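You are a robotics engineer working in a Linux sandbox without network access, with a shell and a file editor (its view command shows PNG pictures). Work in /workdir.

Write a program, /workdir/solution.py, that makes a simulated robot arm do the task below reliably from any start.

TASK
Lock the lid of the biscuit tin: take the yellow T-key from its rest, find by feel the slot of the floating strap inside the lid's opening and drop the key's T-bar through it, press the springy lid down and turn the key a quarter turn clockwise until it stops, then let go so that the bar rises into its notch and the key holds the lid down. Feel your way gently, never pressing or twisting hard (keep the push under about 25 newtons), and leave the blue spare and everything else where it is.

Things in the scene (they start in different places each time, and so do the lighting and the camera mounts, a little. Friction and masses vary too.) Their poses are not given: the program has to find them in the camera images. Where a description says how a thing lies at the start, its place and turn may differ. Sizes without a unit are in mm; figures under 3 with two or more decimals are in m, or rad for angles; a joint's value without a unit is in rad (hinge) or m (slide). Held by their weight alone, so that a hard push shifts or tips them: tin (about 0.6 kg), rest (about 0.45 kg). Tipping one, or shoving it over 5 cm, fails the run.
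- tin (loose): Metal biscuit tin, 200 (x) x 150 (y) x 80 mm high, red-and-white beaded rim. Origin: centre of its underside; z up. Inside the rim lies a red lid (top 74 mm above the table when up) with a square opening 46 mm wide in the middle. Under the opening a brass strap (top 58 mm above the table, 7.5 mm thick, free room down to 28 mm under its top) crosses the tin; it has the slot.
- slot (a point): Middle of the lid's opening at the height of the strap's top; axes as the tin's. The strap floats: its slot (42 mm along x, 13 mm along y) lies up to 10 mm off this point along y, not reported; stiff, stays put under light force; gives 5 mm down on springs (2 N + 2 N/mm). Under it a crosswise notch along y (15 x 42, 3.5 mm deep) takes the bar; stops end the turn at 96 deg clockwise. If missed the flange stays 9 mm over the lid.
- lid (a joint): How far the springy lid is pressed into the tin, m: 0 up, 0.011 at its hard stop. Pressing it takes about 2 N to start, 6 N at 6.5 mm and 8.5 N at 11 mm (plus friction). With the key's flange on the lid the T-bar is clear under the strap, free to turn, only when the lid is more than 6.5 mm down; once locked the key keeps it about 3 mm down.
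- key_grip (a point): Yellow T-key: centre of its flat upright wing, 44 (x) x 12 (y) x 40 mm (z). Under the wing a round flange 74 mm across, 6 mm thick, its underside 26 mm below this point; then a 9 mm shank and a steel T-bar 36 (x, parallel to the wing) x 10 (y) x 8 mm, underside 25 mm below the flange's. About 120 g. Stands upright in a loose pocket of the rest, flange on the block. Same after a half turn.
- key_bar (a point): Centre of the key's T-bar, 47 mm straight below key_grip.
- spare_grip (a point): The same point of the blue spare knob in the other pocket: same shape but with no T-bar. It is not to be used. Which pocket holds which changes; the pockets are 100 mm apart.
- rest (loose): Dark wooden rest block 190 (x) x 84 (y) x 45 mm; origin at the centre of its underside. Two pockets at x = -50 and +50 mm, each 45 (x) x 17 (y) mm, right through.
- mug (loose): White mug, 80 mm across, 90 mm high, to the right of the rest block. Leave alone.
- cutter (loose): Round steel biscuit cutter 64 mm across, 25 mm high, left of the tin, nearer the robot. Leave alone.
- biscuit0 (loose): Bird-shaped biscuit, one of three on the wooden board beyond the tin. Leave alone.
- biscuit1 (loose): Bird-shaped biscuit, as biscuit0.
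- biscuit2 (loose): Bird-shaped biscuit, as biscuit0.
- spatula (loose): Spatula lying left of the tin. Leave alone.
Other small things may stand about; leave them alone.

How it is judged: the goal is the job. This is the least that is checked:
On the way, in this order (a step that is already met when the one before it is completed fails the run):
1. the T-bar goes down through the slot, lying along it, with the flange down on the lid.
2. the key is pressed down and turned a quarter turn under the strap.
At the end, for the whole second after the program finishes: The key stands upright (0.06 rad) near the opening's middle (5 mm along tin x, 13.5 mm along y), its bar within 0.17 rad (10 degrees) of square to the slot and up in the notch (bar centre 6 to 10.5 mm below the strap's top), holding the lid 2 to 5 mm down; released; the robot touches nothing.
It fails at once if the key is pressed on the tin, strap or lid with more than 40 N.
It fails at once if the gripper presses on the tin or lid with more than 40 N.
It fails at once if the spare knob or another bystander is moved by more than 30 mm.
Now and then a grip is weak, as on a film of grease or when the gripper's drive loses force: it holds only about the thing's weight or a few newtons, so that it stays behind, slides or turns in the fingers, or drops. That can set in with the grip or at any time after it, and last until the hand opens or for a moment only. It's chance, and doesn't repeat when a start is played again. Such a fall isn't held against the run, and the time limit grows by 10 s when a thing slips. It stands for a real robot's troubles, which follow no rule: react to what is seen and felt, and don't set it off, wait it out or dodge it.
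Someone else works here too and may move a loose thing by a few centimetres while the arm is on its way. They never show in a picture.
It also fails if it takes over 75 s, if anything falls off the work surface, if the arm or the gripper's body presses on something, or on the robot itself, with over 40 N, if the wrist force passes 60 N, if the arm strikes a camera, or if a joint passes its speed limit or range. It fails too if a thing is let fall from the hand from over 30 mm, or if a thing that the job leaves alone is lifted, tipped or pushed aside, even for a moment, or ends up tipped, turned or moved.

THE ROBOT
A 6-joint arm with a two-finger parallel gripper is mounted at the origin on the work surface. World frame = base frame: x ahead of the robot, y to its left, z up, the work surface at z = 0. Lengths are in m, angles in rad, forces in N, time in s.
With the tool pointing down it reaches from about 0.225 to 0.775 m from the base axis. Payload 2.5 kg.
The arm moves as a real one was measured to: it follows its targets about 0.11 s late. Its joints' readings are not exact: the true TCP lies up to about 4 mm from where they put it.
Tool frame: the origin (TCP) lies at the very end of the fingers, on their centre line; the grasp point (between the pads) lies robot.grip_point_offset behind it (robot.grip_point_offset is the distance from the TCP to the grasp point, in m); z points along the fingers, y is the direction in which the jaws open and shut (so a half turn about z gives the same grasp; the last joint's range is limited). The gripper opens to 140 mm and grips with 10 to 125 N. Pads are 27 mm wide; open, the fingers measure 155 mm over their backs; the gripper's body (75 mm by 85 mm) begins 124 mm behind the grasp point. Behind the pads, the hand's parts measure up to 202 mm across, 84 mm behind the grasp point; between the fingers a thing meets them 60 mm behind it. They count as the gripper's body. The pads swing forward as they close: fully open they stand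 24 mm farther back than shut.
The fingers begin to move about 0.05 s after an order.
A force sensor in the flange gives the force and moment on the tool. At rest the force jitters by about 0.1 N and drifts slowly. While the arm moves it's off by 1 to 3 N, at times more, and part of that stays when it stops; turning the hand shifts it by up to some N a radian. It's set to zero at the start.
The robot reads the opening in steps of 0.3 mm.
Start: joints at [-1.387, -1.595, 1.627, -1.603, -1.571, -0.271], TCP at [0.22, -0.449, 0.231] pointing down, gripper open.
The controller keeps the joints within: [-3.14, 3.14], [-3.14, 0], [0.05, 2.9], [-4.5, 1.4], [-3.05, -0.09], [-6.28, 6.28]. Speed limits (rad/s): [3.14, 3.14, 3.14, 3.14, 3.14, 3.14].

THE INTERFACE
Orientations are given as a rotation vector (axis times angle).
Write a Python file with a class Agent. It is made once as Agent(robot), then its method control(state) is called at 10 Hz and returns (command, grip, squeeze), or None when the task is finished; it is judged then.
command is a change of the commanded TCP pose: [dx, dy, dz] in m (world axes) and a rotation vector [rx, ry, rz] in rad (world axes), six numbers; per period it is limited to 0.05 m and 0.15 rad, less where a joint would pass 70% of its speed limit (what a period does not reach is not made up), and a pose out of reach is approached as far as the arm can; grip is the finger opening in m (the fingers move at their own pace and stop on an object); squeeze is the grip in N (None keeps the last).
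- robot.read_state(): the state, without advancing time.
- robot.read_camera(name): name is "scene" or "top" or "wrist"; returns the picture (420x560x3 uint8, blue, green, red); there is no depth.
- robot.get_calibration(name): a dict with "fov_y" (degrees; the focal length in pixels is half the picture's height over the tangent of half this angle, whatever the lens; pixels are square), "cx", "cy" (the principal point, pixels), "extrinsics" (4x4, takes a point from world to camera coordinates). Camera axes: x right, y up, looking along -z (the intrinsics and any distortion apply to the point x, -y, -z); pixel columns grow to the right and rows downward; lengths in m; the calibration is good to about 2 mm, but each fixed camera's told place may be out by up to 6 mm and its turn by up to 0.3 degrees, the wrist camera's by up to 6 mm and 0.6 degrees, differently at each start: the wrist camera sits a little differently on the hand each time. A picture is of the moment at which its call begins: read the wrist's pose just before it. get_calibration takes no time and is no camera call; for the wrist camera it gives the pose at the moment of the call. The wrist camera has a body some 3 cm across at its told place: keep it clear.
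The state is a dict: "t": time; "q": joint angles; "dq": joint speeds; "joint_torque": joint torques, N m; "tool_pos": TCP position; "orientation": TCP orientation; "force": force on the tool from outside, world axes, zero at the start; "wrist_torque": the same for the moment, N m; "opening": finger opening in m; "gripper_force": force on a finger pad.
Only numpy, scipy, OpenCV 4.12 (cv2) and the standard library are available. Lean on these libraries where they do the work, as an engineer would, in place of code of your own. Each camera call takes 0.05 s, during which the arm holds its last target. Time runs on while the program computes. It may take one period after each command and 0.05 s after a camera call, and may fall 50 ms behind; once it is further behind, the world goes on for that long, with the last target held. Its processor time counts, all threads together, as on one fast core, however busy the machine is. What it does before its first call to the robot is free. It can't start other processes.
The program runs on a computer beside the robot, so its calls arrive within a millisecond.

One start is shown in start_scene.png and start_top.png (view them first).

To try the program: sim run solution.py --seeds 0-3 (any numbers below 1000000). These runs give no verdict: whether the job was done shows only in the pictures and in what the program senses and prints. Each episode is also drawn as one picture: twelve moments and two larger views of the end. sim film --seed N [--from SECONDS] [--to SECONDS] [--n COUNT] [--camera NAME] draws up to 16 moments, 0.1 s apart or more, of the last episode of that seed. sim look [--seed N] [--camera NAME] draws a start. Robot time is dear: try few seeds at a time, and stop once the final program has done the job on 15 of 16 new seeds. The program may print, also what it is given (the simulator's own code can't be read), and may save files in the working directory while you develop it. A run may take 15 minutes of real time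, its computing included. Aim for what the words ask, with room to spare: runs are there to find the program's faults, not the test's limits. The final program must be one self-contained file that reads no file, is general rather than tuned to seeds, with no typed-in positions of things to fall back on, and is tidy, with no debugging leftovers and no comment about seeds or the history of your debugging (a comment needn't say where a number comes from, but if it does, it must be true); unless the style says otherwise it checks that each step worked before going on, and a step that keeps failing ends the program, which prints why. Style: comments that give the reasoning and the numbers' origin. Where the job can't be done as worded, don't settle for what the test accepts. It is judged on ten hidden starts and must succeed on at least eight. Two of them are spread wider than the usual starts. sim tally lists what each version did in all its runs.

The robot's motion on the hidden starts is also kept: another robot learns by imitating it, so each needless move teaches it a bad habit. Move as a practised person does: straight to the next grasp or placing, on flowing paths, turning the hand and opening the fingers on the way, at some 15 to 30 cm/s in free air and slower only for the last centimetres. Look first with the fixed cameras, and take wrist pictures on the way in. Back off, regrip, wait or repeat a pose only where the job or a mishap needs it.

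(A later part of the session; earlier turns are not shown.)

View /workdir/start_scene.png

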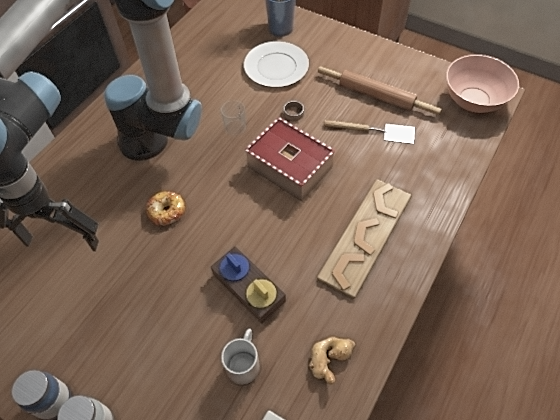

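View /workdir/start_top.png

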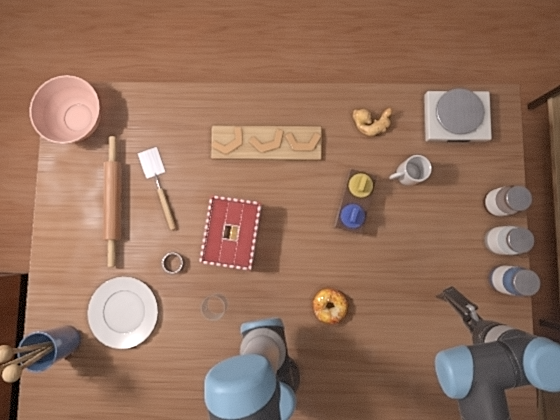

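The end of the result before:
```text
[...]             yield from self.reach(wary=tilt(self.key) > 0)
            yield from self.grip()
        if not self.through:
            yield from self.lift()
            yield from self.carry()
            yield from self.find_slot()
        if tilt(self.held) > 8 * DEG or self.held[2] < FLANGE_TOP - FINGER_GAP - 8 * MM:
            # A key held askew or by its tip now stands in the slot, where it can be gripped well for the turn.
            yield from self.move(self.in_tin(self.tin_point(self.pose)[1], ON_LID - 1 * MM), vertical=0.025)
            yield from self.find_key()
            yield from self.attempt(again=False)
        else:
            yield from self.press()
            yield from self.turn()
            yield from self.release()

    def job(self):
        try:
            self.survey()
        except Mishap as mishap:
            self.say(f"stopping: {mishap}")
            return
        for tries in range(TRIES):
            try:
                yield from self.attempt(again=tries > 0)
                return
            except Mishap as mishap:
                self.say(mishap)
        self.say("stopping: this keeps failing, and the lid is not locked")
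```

```bash
cd /workdir && sim run solution.py --seeds 6000-6007 2>&1 | tail -120
```

```text
seed 6000: ran (12.45 s)
  peaks (forces smoothed over 0.04 s; joint_speed as a share of its limit): {'wrist_N': 6.6, 'joint_speed': 0.41}; upsets: ['tin was moved 20 mm at 4.6 s']
  printed:
      7.2 s  through the slot, +7.3 mm off the middle
      9.9 s  turned 96 degrees
     11.1 s  locked: lid about 3.6 mm down, bar -0 degrees off square
seed 6001: ran (13.9 s)
  peaks (forces smoothed over 0.04 s; joint_speed as a share of its limit): {'wrist_N': 6.0, 'joint_speed': 0.41}
  printed:
      8.6 s  through the slot, -7.9 mm off the middle
     11.4 s  turned 96 degrees
     12.6 s  locked: lid about 3.2 mm down, bar +2 degrees off square
seed 6002: ran (12.8 s)
  peaks (forces smoothed over 0.04 s; joint_speed as a share of its limit): {'wrist_N': 6.26, 'joint_speed': 0.41}; upsets: ['tin was moved 30 mm at 4.2 s']
  printed:
      7.6 s  through the slot, +1.9 mm off the middle
     10.3 s  turned 95 degrees
     11.4 s  locked: lid about 4.3 mm down, bar +1 degrees off square
seed 6003: ran (11.9 s)
  peaks (forces smoothed over 0.04 s; joint_speed as a share of its limit): {'wrist_N': 6.25, 'joint_speed': 0.41}
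  printed:
      6.9 s  through the slot, -1.0 mm off the middle
      9.4 s  turned 95 degrees
     10.6 s  locked: lid about 3.1 mm down, bar +0 degrees off square
seed 6004: ran (13.55 s)
  peaks (forces smoothed over 0.04 s; joint_speed as a share of its limit): {'wrist_N': 6.85, 'joint_speed': 0.41}
  printed:
      8.2 s  through the slot, +8.9 mm off the middle
     11.1 s  turned 96 degrees
     12.2 s  locked: lid about 3.7 mm down, bar +2 degrees off square
seed 6005: ran (11.8 s)
  peaks (forces smoothed over 0.04 s; joint_speed as a share of its limit): {'wrist_N': 6.79, 'joint_speed': 0.41}; upsets: ['tin was moved 30 mm at 4.0 s']
  printed:
      6.6 s  through the slot, +9.8 mm off the middle
      9.3 s  turned 96 degrees
     10.4 s  locked: lid about 3.2 mm down, bar +0 degrees off square
seed 6006: ran (12.3 s)
  peaks (forces smoothed over 0.04 s; joint_speed as a share of its limit): {'wrist_N': 6.06, 'joint_speed': 0.41}
  printed:
      7.0 s  through the slot, +5.6 mm off the middle
      9.8 s  turned 96 degrees
     10.9 s  locked: lid about 4.1 mm down, bar -0 degrees off square
seed 6007: ran (12.5 s)
  peaks (forces smoothed over 0.04 s; joint_speed as a share of its limit): {'wrist_N': 6.87, 'joint_speed': 0.41}
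  printed:
      7.4 s  through the slot, +0.8 mm off the middle
     10.0 s  turned 95 degrees
     11.2 s  locked: lid about 3.6 mm down, bar +0 degrees off square
seed 6000 drawn, picture: /workdir/pics/film_76_6000.png
seed 6001 drawn, picture: /workdir/pics/film_76_6001.png
seed 6002 drawn, picture: /workdir/pics/film_76_6002.png
seed 6003 drawn, picture: /workdir/pics/film_76_6003.png
seed 6004 drawn, picture: /workdir/pics/film_76_6004.png
seed 6005 drawn, picture: /workdir/pics/film_76_6005.png
seed 6006 drawn, picture: /workdir/pics/film_76_6006.png
seed 6007 drawn, picture: /workdir/pics/film_76_6007.png
8 run
```

```bash
cd /workdir && sim run solution.py --seeds 6008-6015 2>&1 | tail -120
```

```text
seed 6008: ran (12.75 s)
  peaks (forces smoothed over 0.04 s; joint_speed as a share of its limit): {'wrist_N': 6.29, 'joint_speed': 0.41}
  printed:
      7.3 s  through the slot, +0.1 mm off the middle
     10.2 s  turned 97 degrees
     11.4 s  locked: lid about 3.1 mm down, bar +1 degrees off square
seed 6009: ran (13.4 s)
  peaks (forces smoothed over 0.04 s; joint_speed as a share of its limit): {'wrist_N': 6.74, 'joint_speed': 0.41}
  printed:
      8.3 s  through the slot, -8.0 mm off the middle
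     10.9 s  turned 95 degrees
     12.1 s  locked: lid about 3.8 mm down, bar +2 degrees off square
seed 6010: ran (13.3 s)
  peaks (forces smoothed over 0.04 s; joint_speed as a share of its limit): {'wrist_N': 6.34, 'joint_speed': 0.41}; upsets: ['tin was moved 23 mm at 3.7 s']
  printed:
      8.0 s  through the slot, -6.2 mm off the middle
     10.8 s  turned 96 degrees
     11.9 s  locked: lid about 3.6 mm down, bar +0 degrees off square
seed 6011: ran (12.6 s)
  peaks (forces smoothed over 0.04 s; joint_speed as a share of its limit): {'wrist_N': 6.8, 'joint_speed': 0.41}; upsets: ['tin was moved 17 mm at 3.6 s']
  printed:
      7.5 s  through the slot, -1.5 mm off the middle
     10.1 s  turned 95 degrees
     11.2 s  locked: lid about 3.2 mm down, bar +2 degrees off square
seed 6012: ran (12.1 s)
  peaks (forces smoothed over 0.04 s; joint_speed as a share of its limit): {'wrist_N': 6.09, 'joint_speed': 0.41}
  printed:
      6.3 s  through the slot, -4.6 mm off the middle
      6.9 s  the key has slid 4 mm in the fingers
      9.6 s  turned 97 degrees
     10.8 s  locked: lid about 3.9 mm down, bar -2 degrees off square
seed 6013: ran (11.6 s)
  peaks (forces smoothed over 0.04 s; joint_speed as a share of its limit): {'wrist_N': 6.25, 'joint_speed': 0.41}; upsets: ['tin was moved 26 mm at 3.9 s']
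  printed:
      6.6 s  through the slot, +8.1 mm off the middle
      9.1 s  turned 95 degrees
     10.2 s  locked: lid about 3.4 mm down, bar -0 degrees off square
seed 6014: ran (13.35 s)
  peaks (forces smoothed over 0.04 s; joint_speed as a share of its limit): {'wrist_N': 6.34, 'joint_speed': 0.41}
  printed:
      8.2 s  through the slot, -8.0 mm off the middle
     10.8 s  turned 95 degrees
     12.0 s  locked: lid about 3.9 mm down, bar -2 degrees off square
seed 6015: ran (13.7 s)
  peaks (forces smoothed over 0.04 s; joint_speed as a share of its limit): {'wrist_N': 6.09, 'joint_speed': 0.41}
  printed:
      8.5 s  through the slot, -7.9 mm off the middle
     11.2 s  turned 95 degrees
     12.3 s  locked: lid about 4.5 mm down, bar +1 degrees off square
seed 6008 drawn, picture: /workdir/pics/film_84_6008.png
seed 6009 drawn, picture: /workdir/pics/film_84_6009.png
seed 6010 drawn, picture: /workdir/pics/film_84_6010.png
seed 6011 drawn, picture: /workdir/pics/film_84_6011.png
seed 6012 drawn, picture: /workdir/pics/film_84_6012.png
seed 6013 drawn, picture: /workdir/pics/film_84_6013.png
seed 6014 drawn, picture: /workdir/pics/film_84_6014.png
seed 6015 drawn, picture: /workdir/pics/film_84_6015.png
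8 run
```

```bash
cd /workdir && python3 -c "
import cv2,glob,numpy as np
fs=sorted(glob.glob('pics/film_76_60*.png')+glob.glob('pics/film_84_60*.png'))
ims=[cv2.imread(f)[675:] for f in fs]
print(len(ims), ims[0].shape)
for k in range(2):
    s=[cv2.resize(i,None,fx=0.75,fy=0.75,interpolation=cv2.INTER_AREA) for i in ims[8*k:8*k+8]]
    cv2.imwrite(f'pics/end_{k}.png',np.vstack([np.hstack(s[2*r:2*r+2]) for r in range(4)]))
"; sim tally | tail -15; md5sum solution.py
```

View /workdir/pics/end_0.png

View /workdir/pics/end_1.png

```text
16 (450, 1200, 3)
versions 1-15: 36 runs
version 16, dev/runf.py: 1 runs, on seeds 25; peak wrist force 6 N, highest fall 0 mm, largest shift of a thing to be left alone 0 mm
version 17, dev/runf.py: 1 runs, on seeds 22; peak wrist force 8 N, highest fall 16 mm, largest shift of a thing to be left alone 0 mm
version 18, dev/runf.py: 1 runs, on seeds 21; peak wrist force 6 N, highest fall 12 mm, largest shift of a thing to be left alone 0 mm
version 19, dev/run.py: 6 runs, on seeds 30-35; peak wrist force 7 N, highest fall 0 mm, largest shift of a thing to be left alone 0 mm
version 20, dev/run.py: 2 runs, on seeds 113,118; peak wrist force 7 N, highest fall 0 mm, largest shift of a thing to be left alone 0 mm
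version 21, solution.py: 16 runs, on seeds 5000-5015; peak wrist force 62 N, highest fall 0 mm, largest shift of a thing to be left alone 0 mm
version 22, dev/runf.py: 1 runs, on seeds 5013; peak wrist force 6 N, highest fall 0 mm, largest shift of a thing to be left alone 0 mm
version 23, dev/runf.py: 1 runs, on seeds 5014; peak wrist force 6 N, highest fall 0 mm, largest shift of a thing to be left alone 0 mm
version 24, dev/runf.py: 1 runs, on seeds 5011; peak wrist force 7 N, highest fall 2 mm, largest shift of a thing to be left alone 0 mm
version 25, dev/runf.py: 1 runs, on seeds 5010; peak wrist force 6 N, highest fall 10 mm, largest shift of a thing to be left alone 0 mm
version 26, dev/runf.py: 1 runs, on seeds 5013; peak wrist force 6 N, highest fall 16 mm, largest shift of a thing to be left alone 0 mm
version 27, solution.py as it stands: 16 runs, on seeds 6000-6015; peak wrist force 7 N, highest fall 0 mm, largest shift of a thing to be left alone 0 mm
eb36c4f10daf2ce2033e0263e1c9461b  solution.py
```

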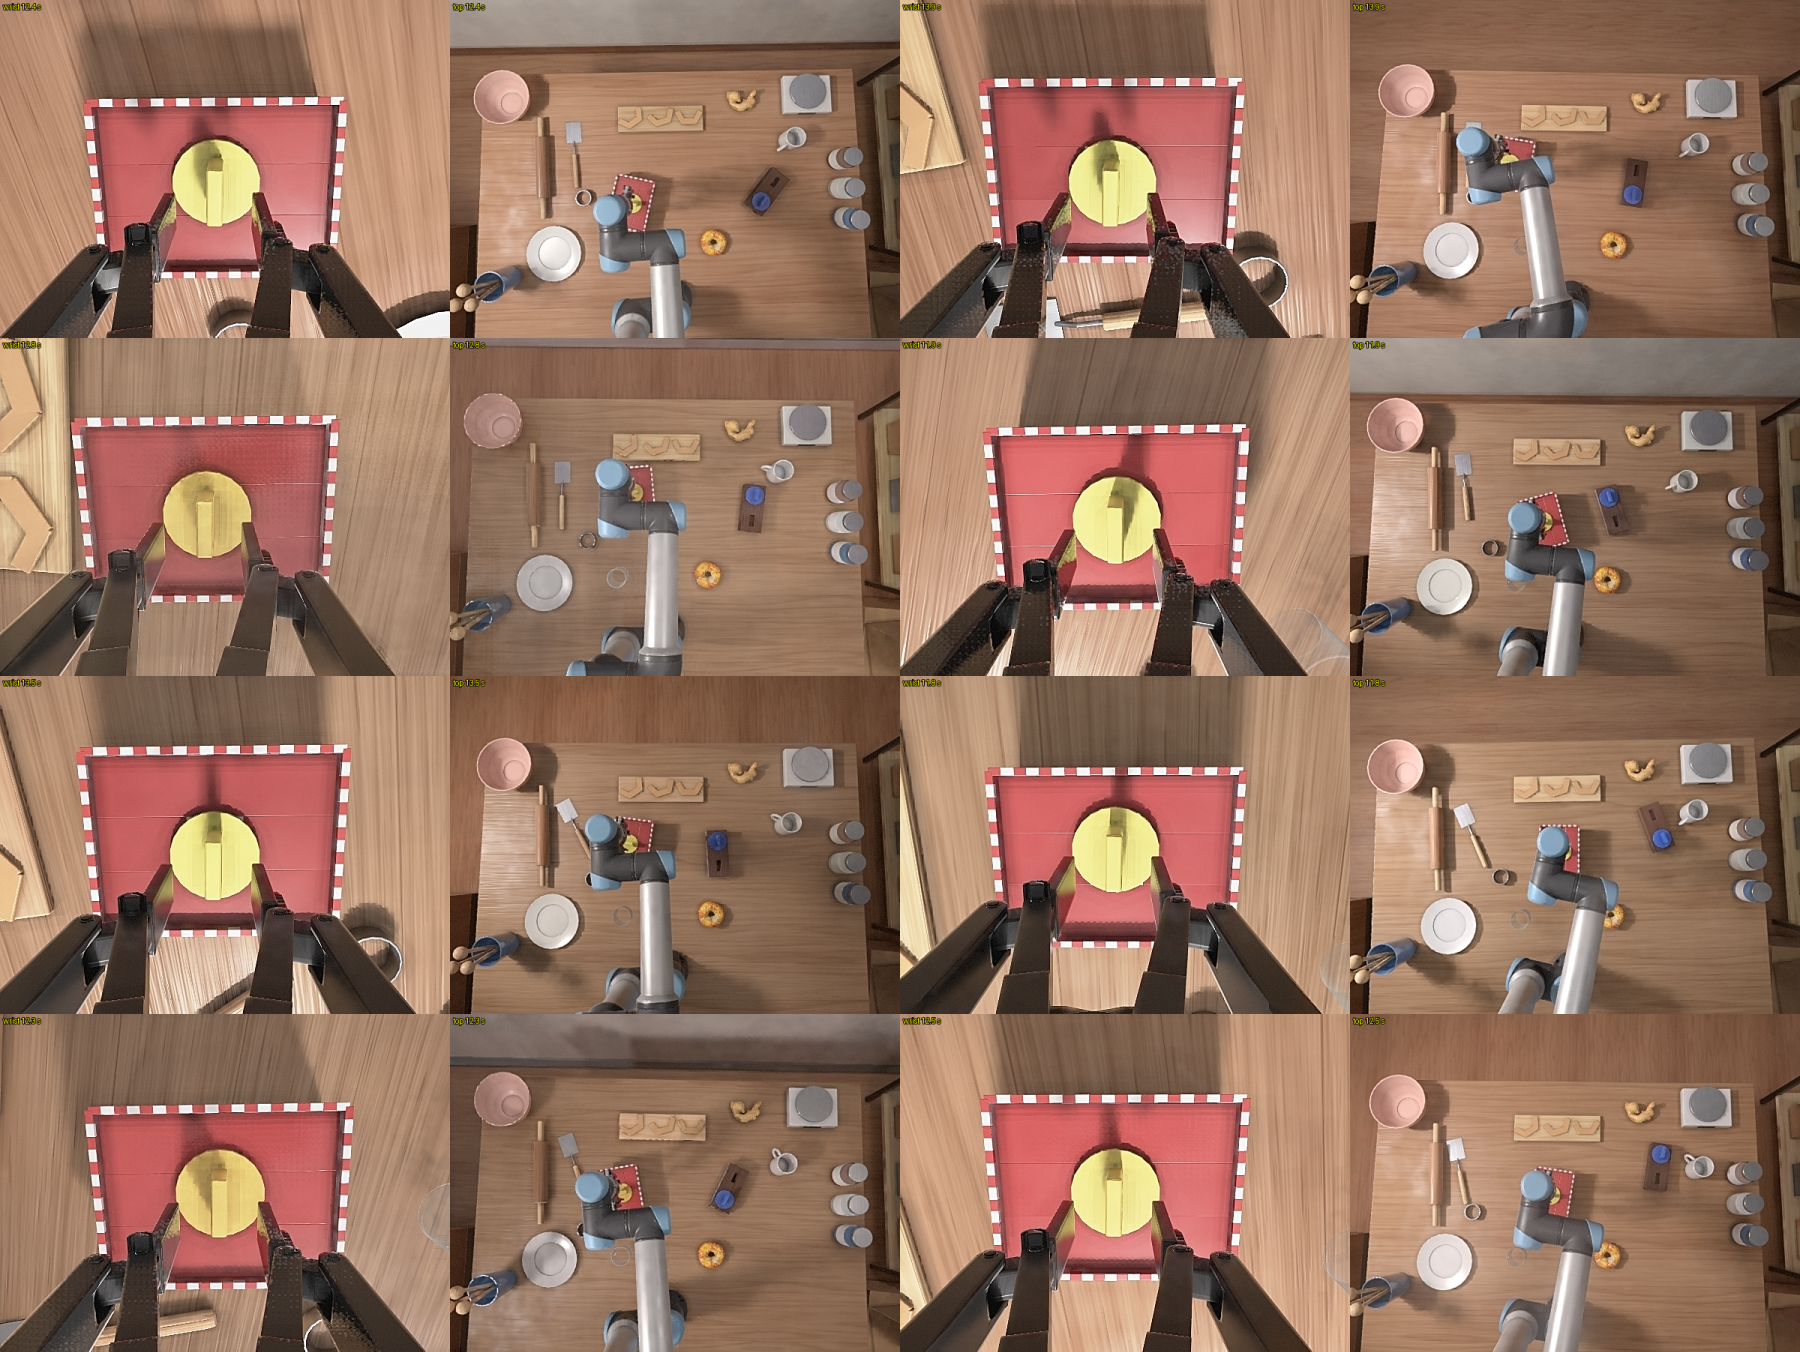

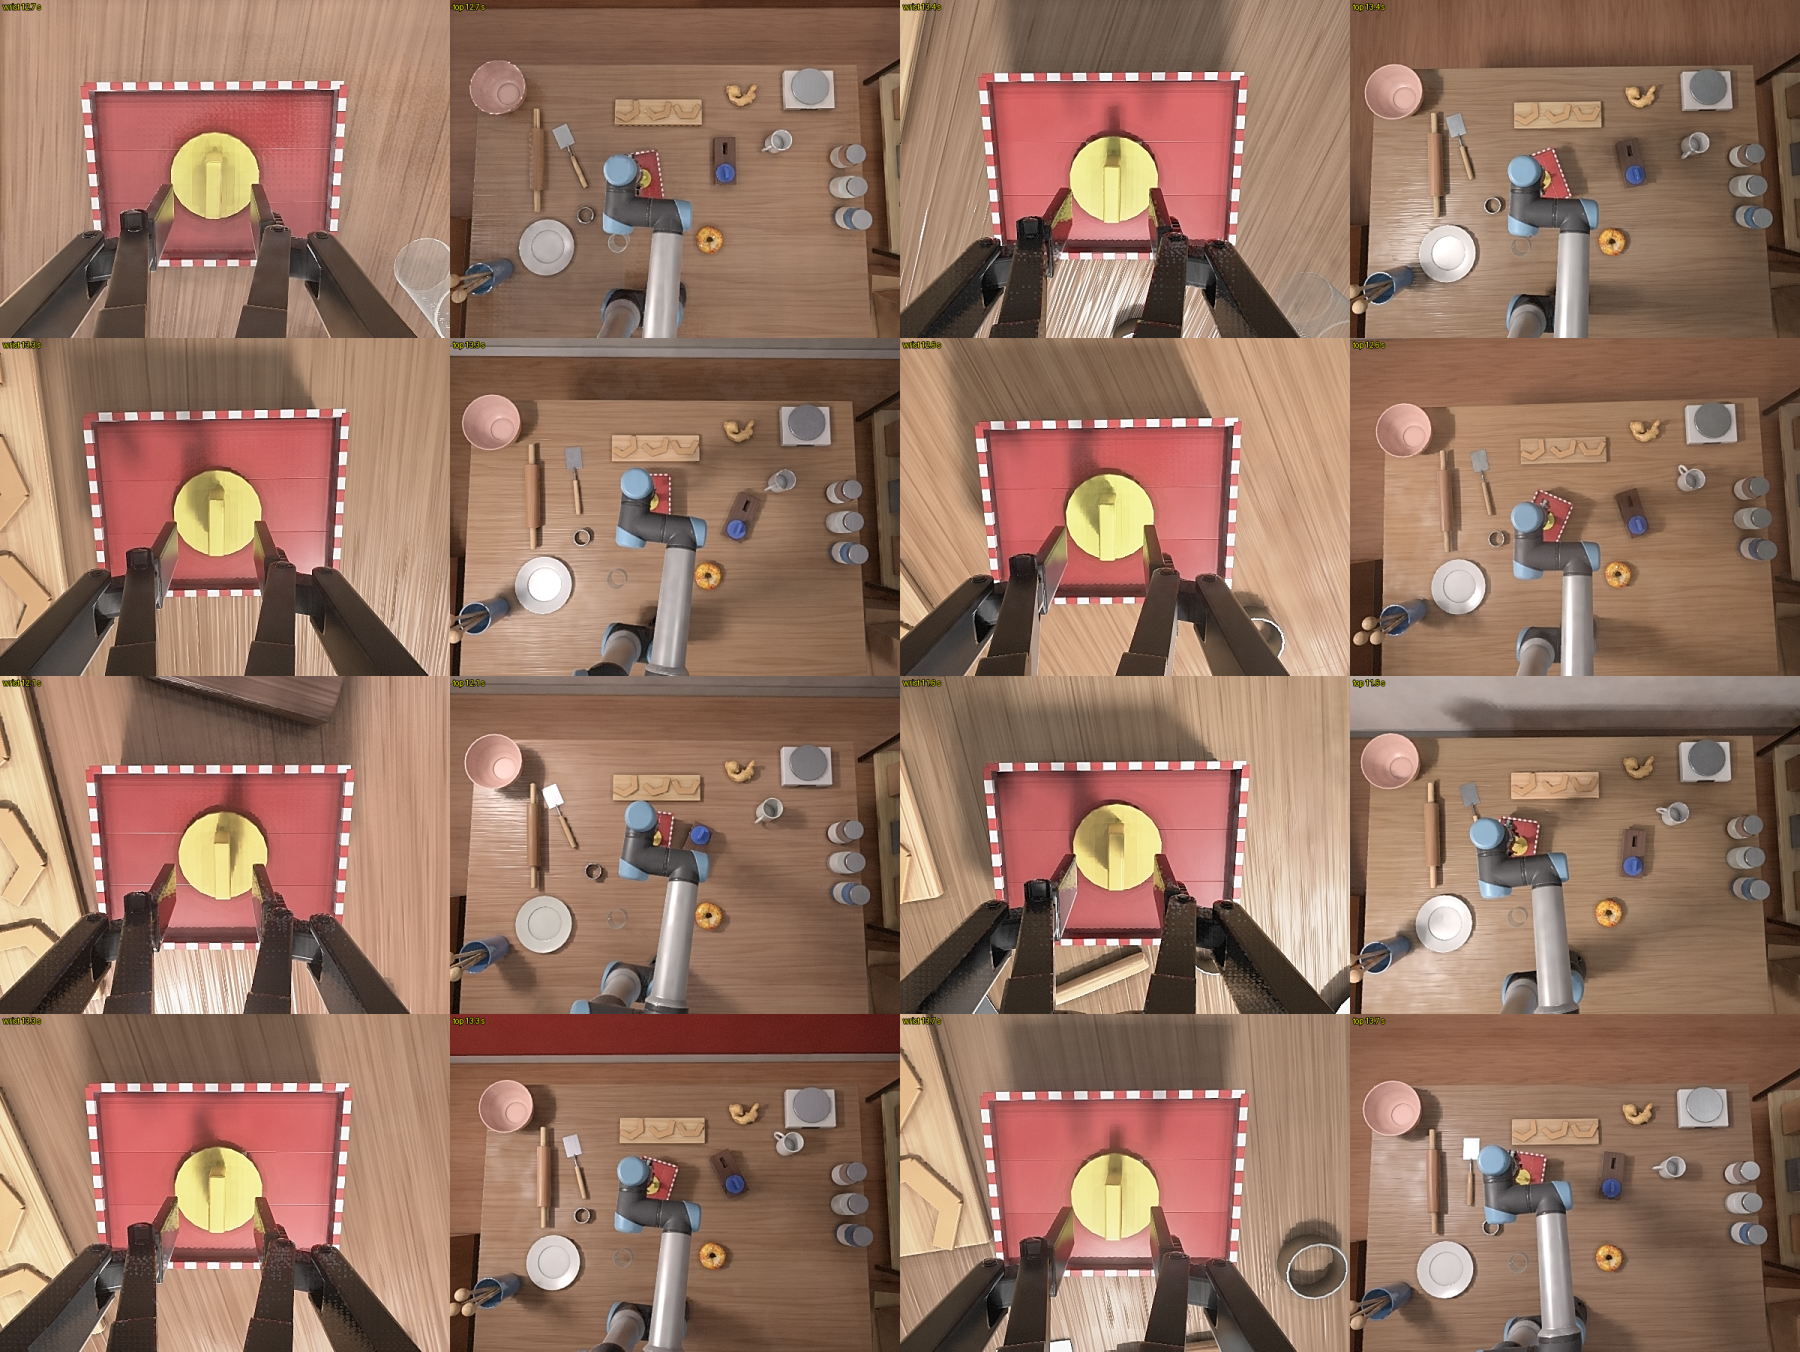

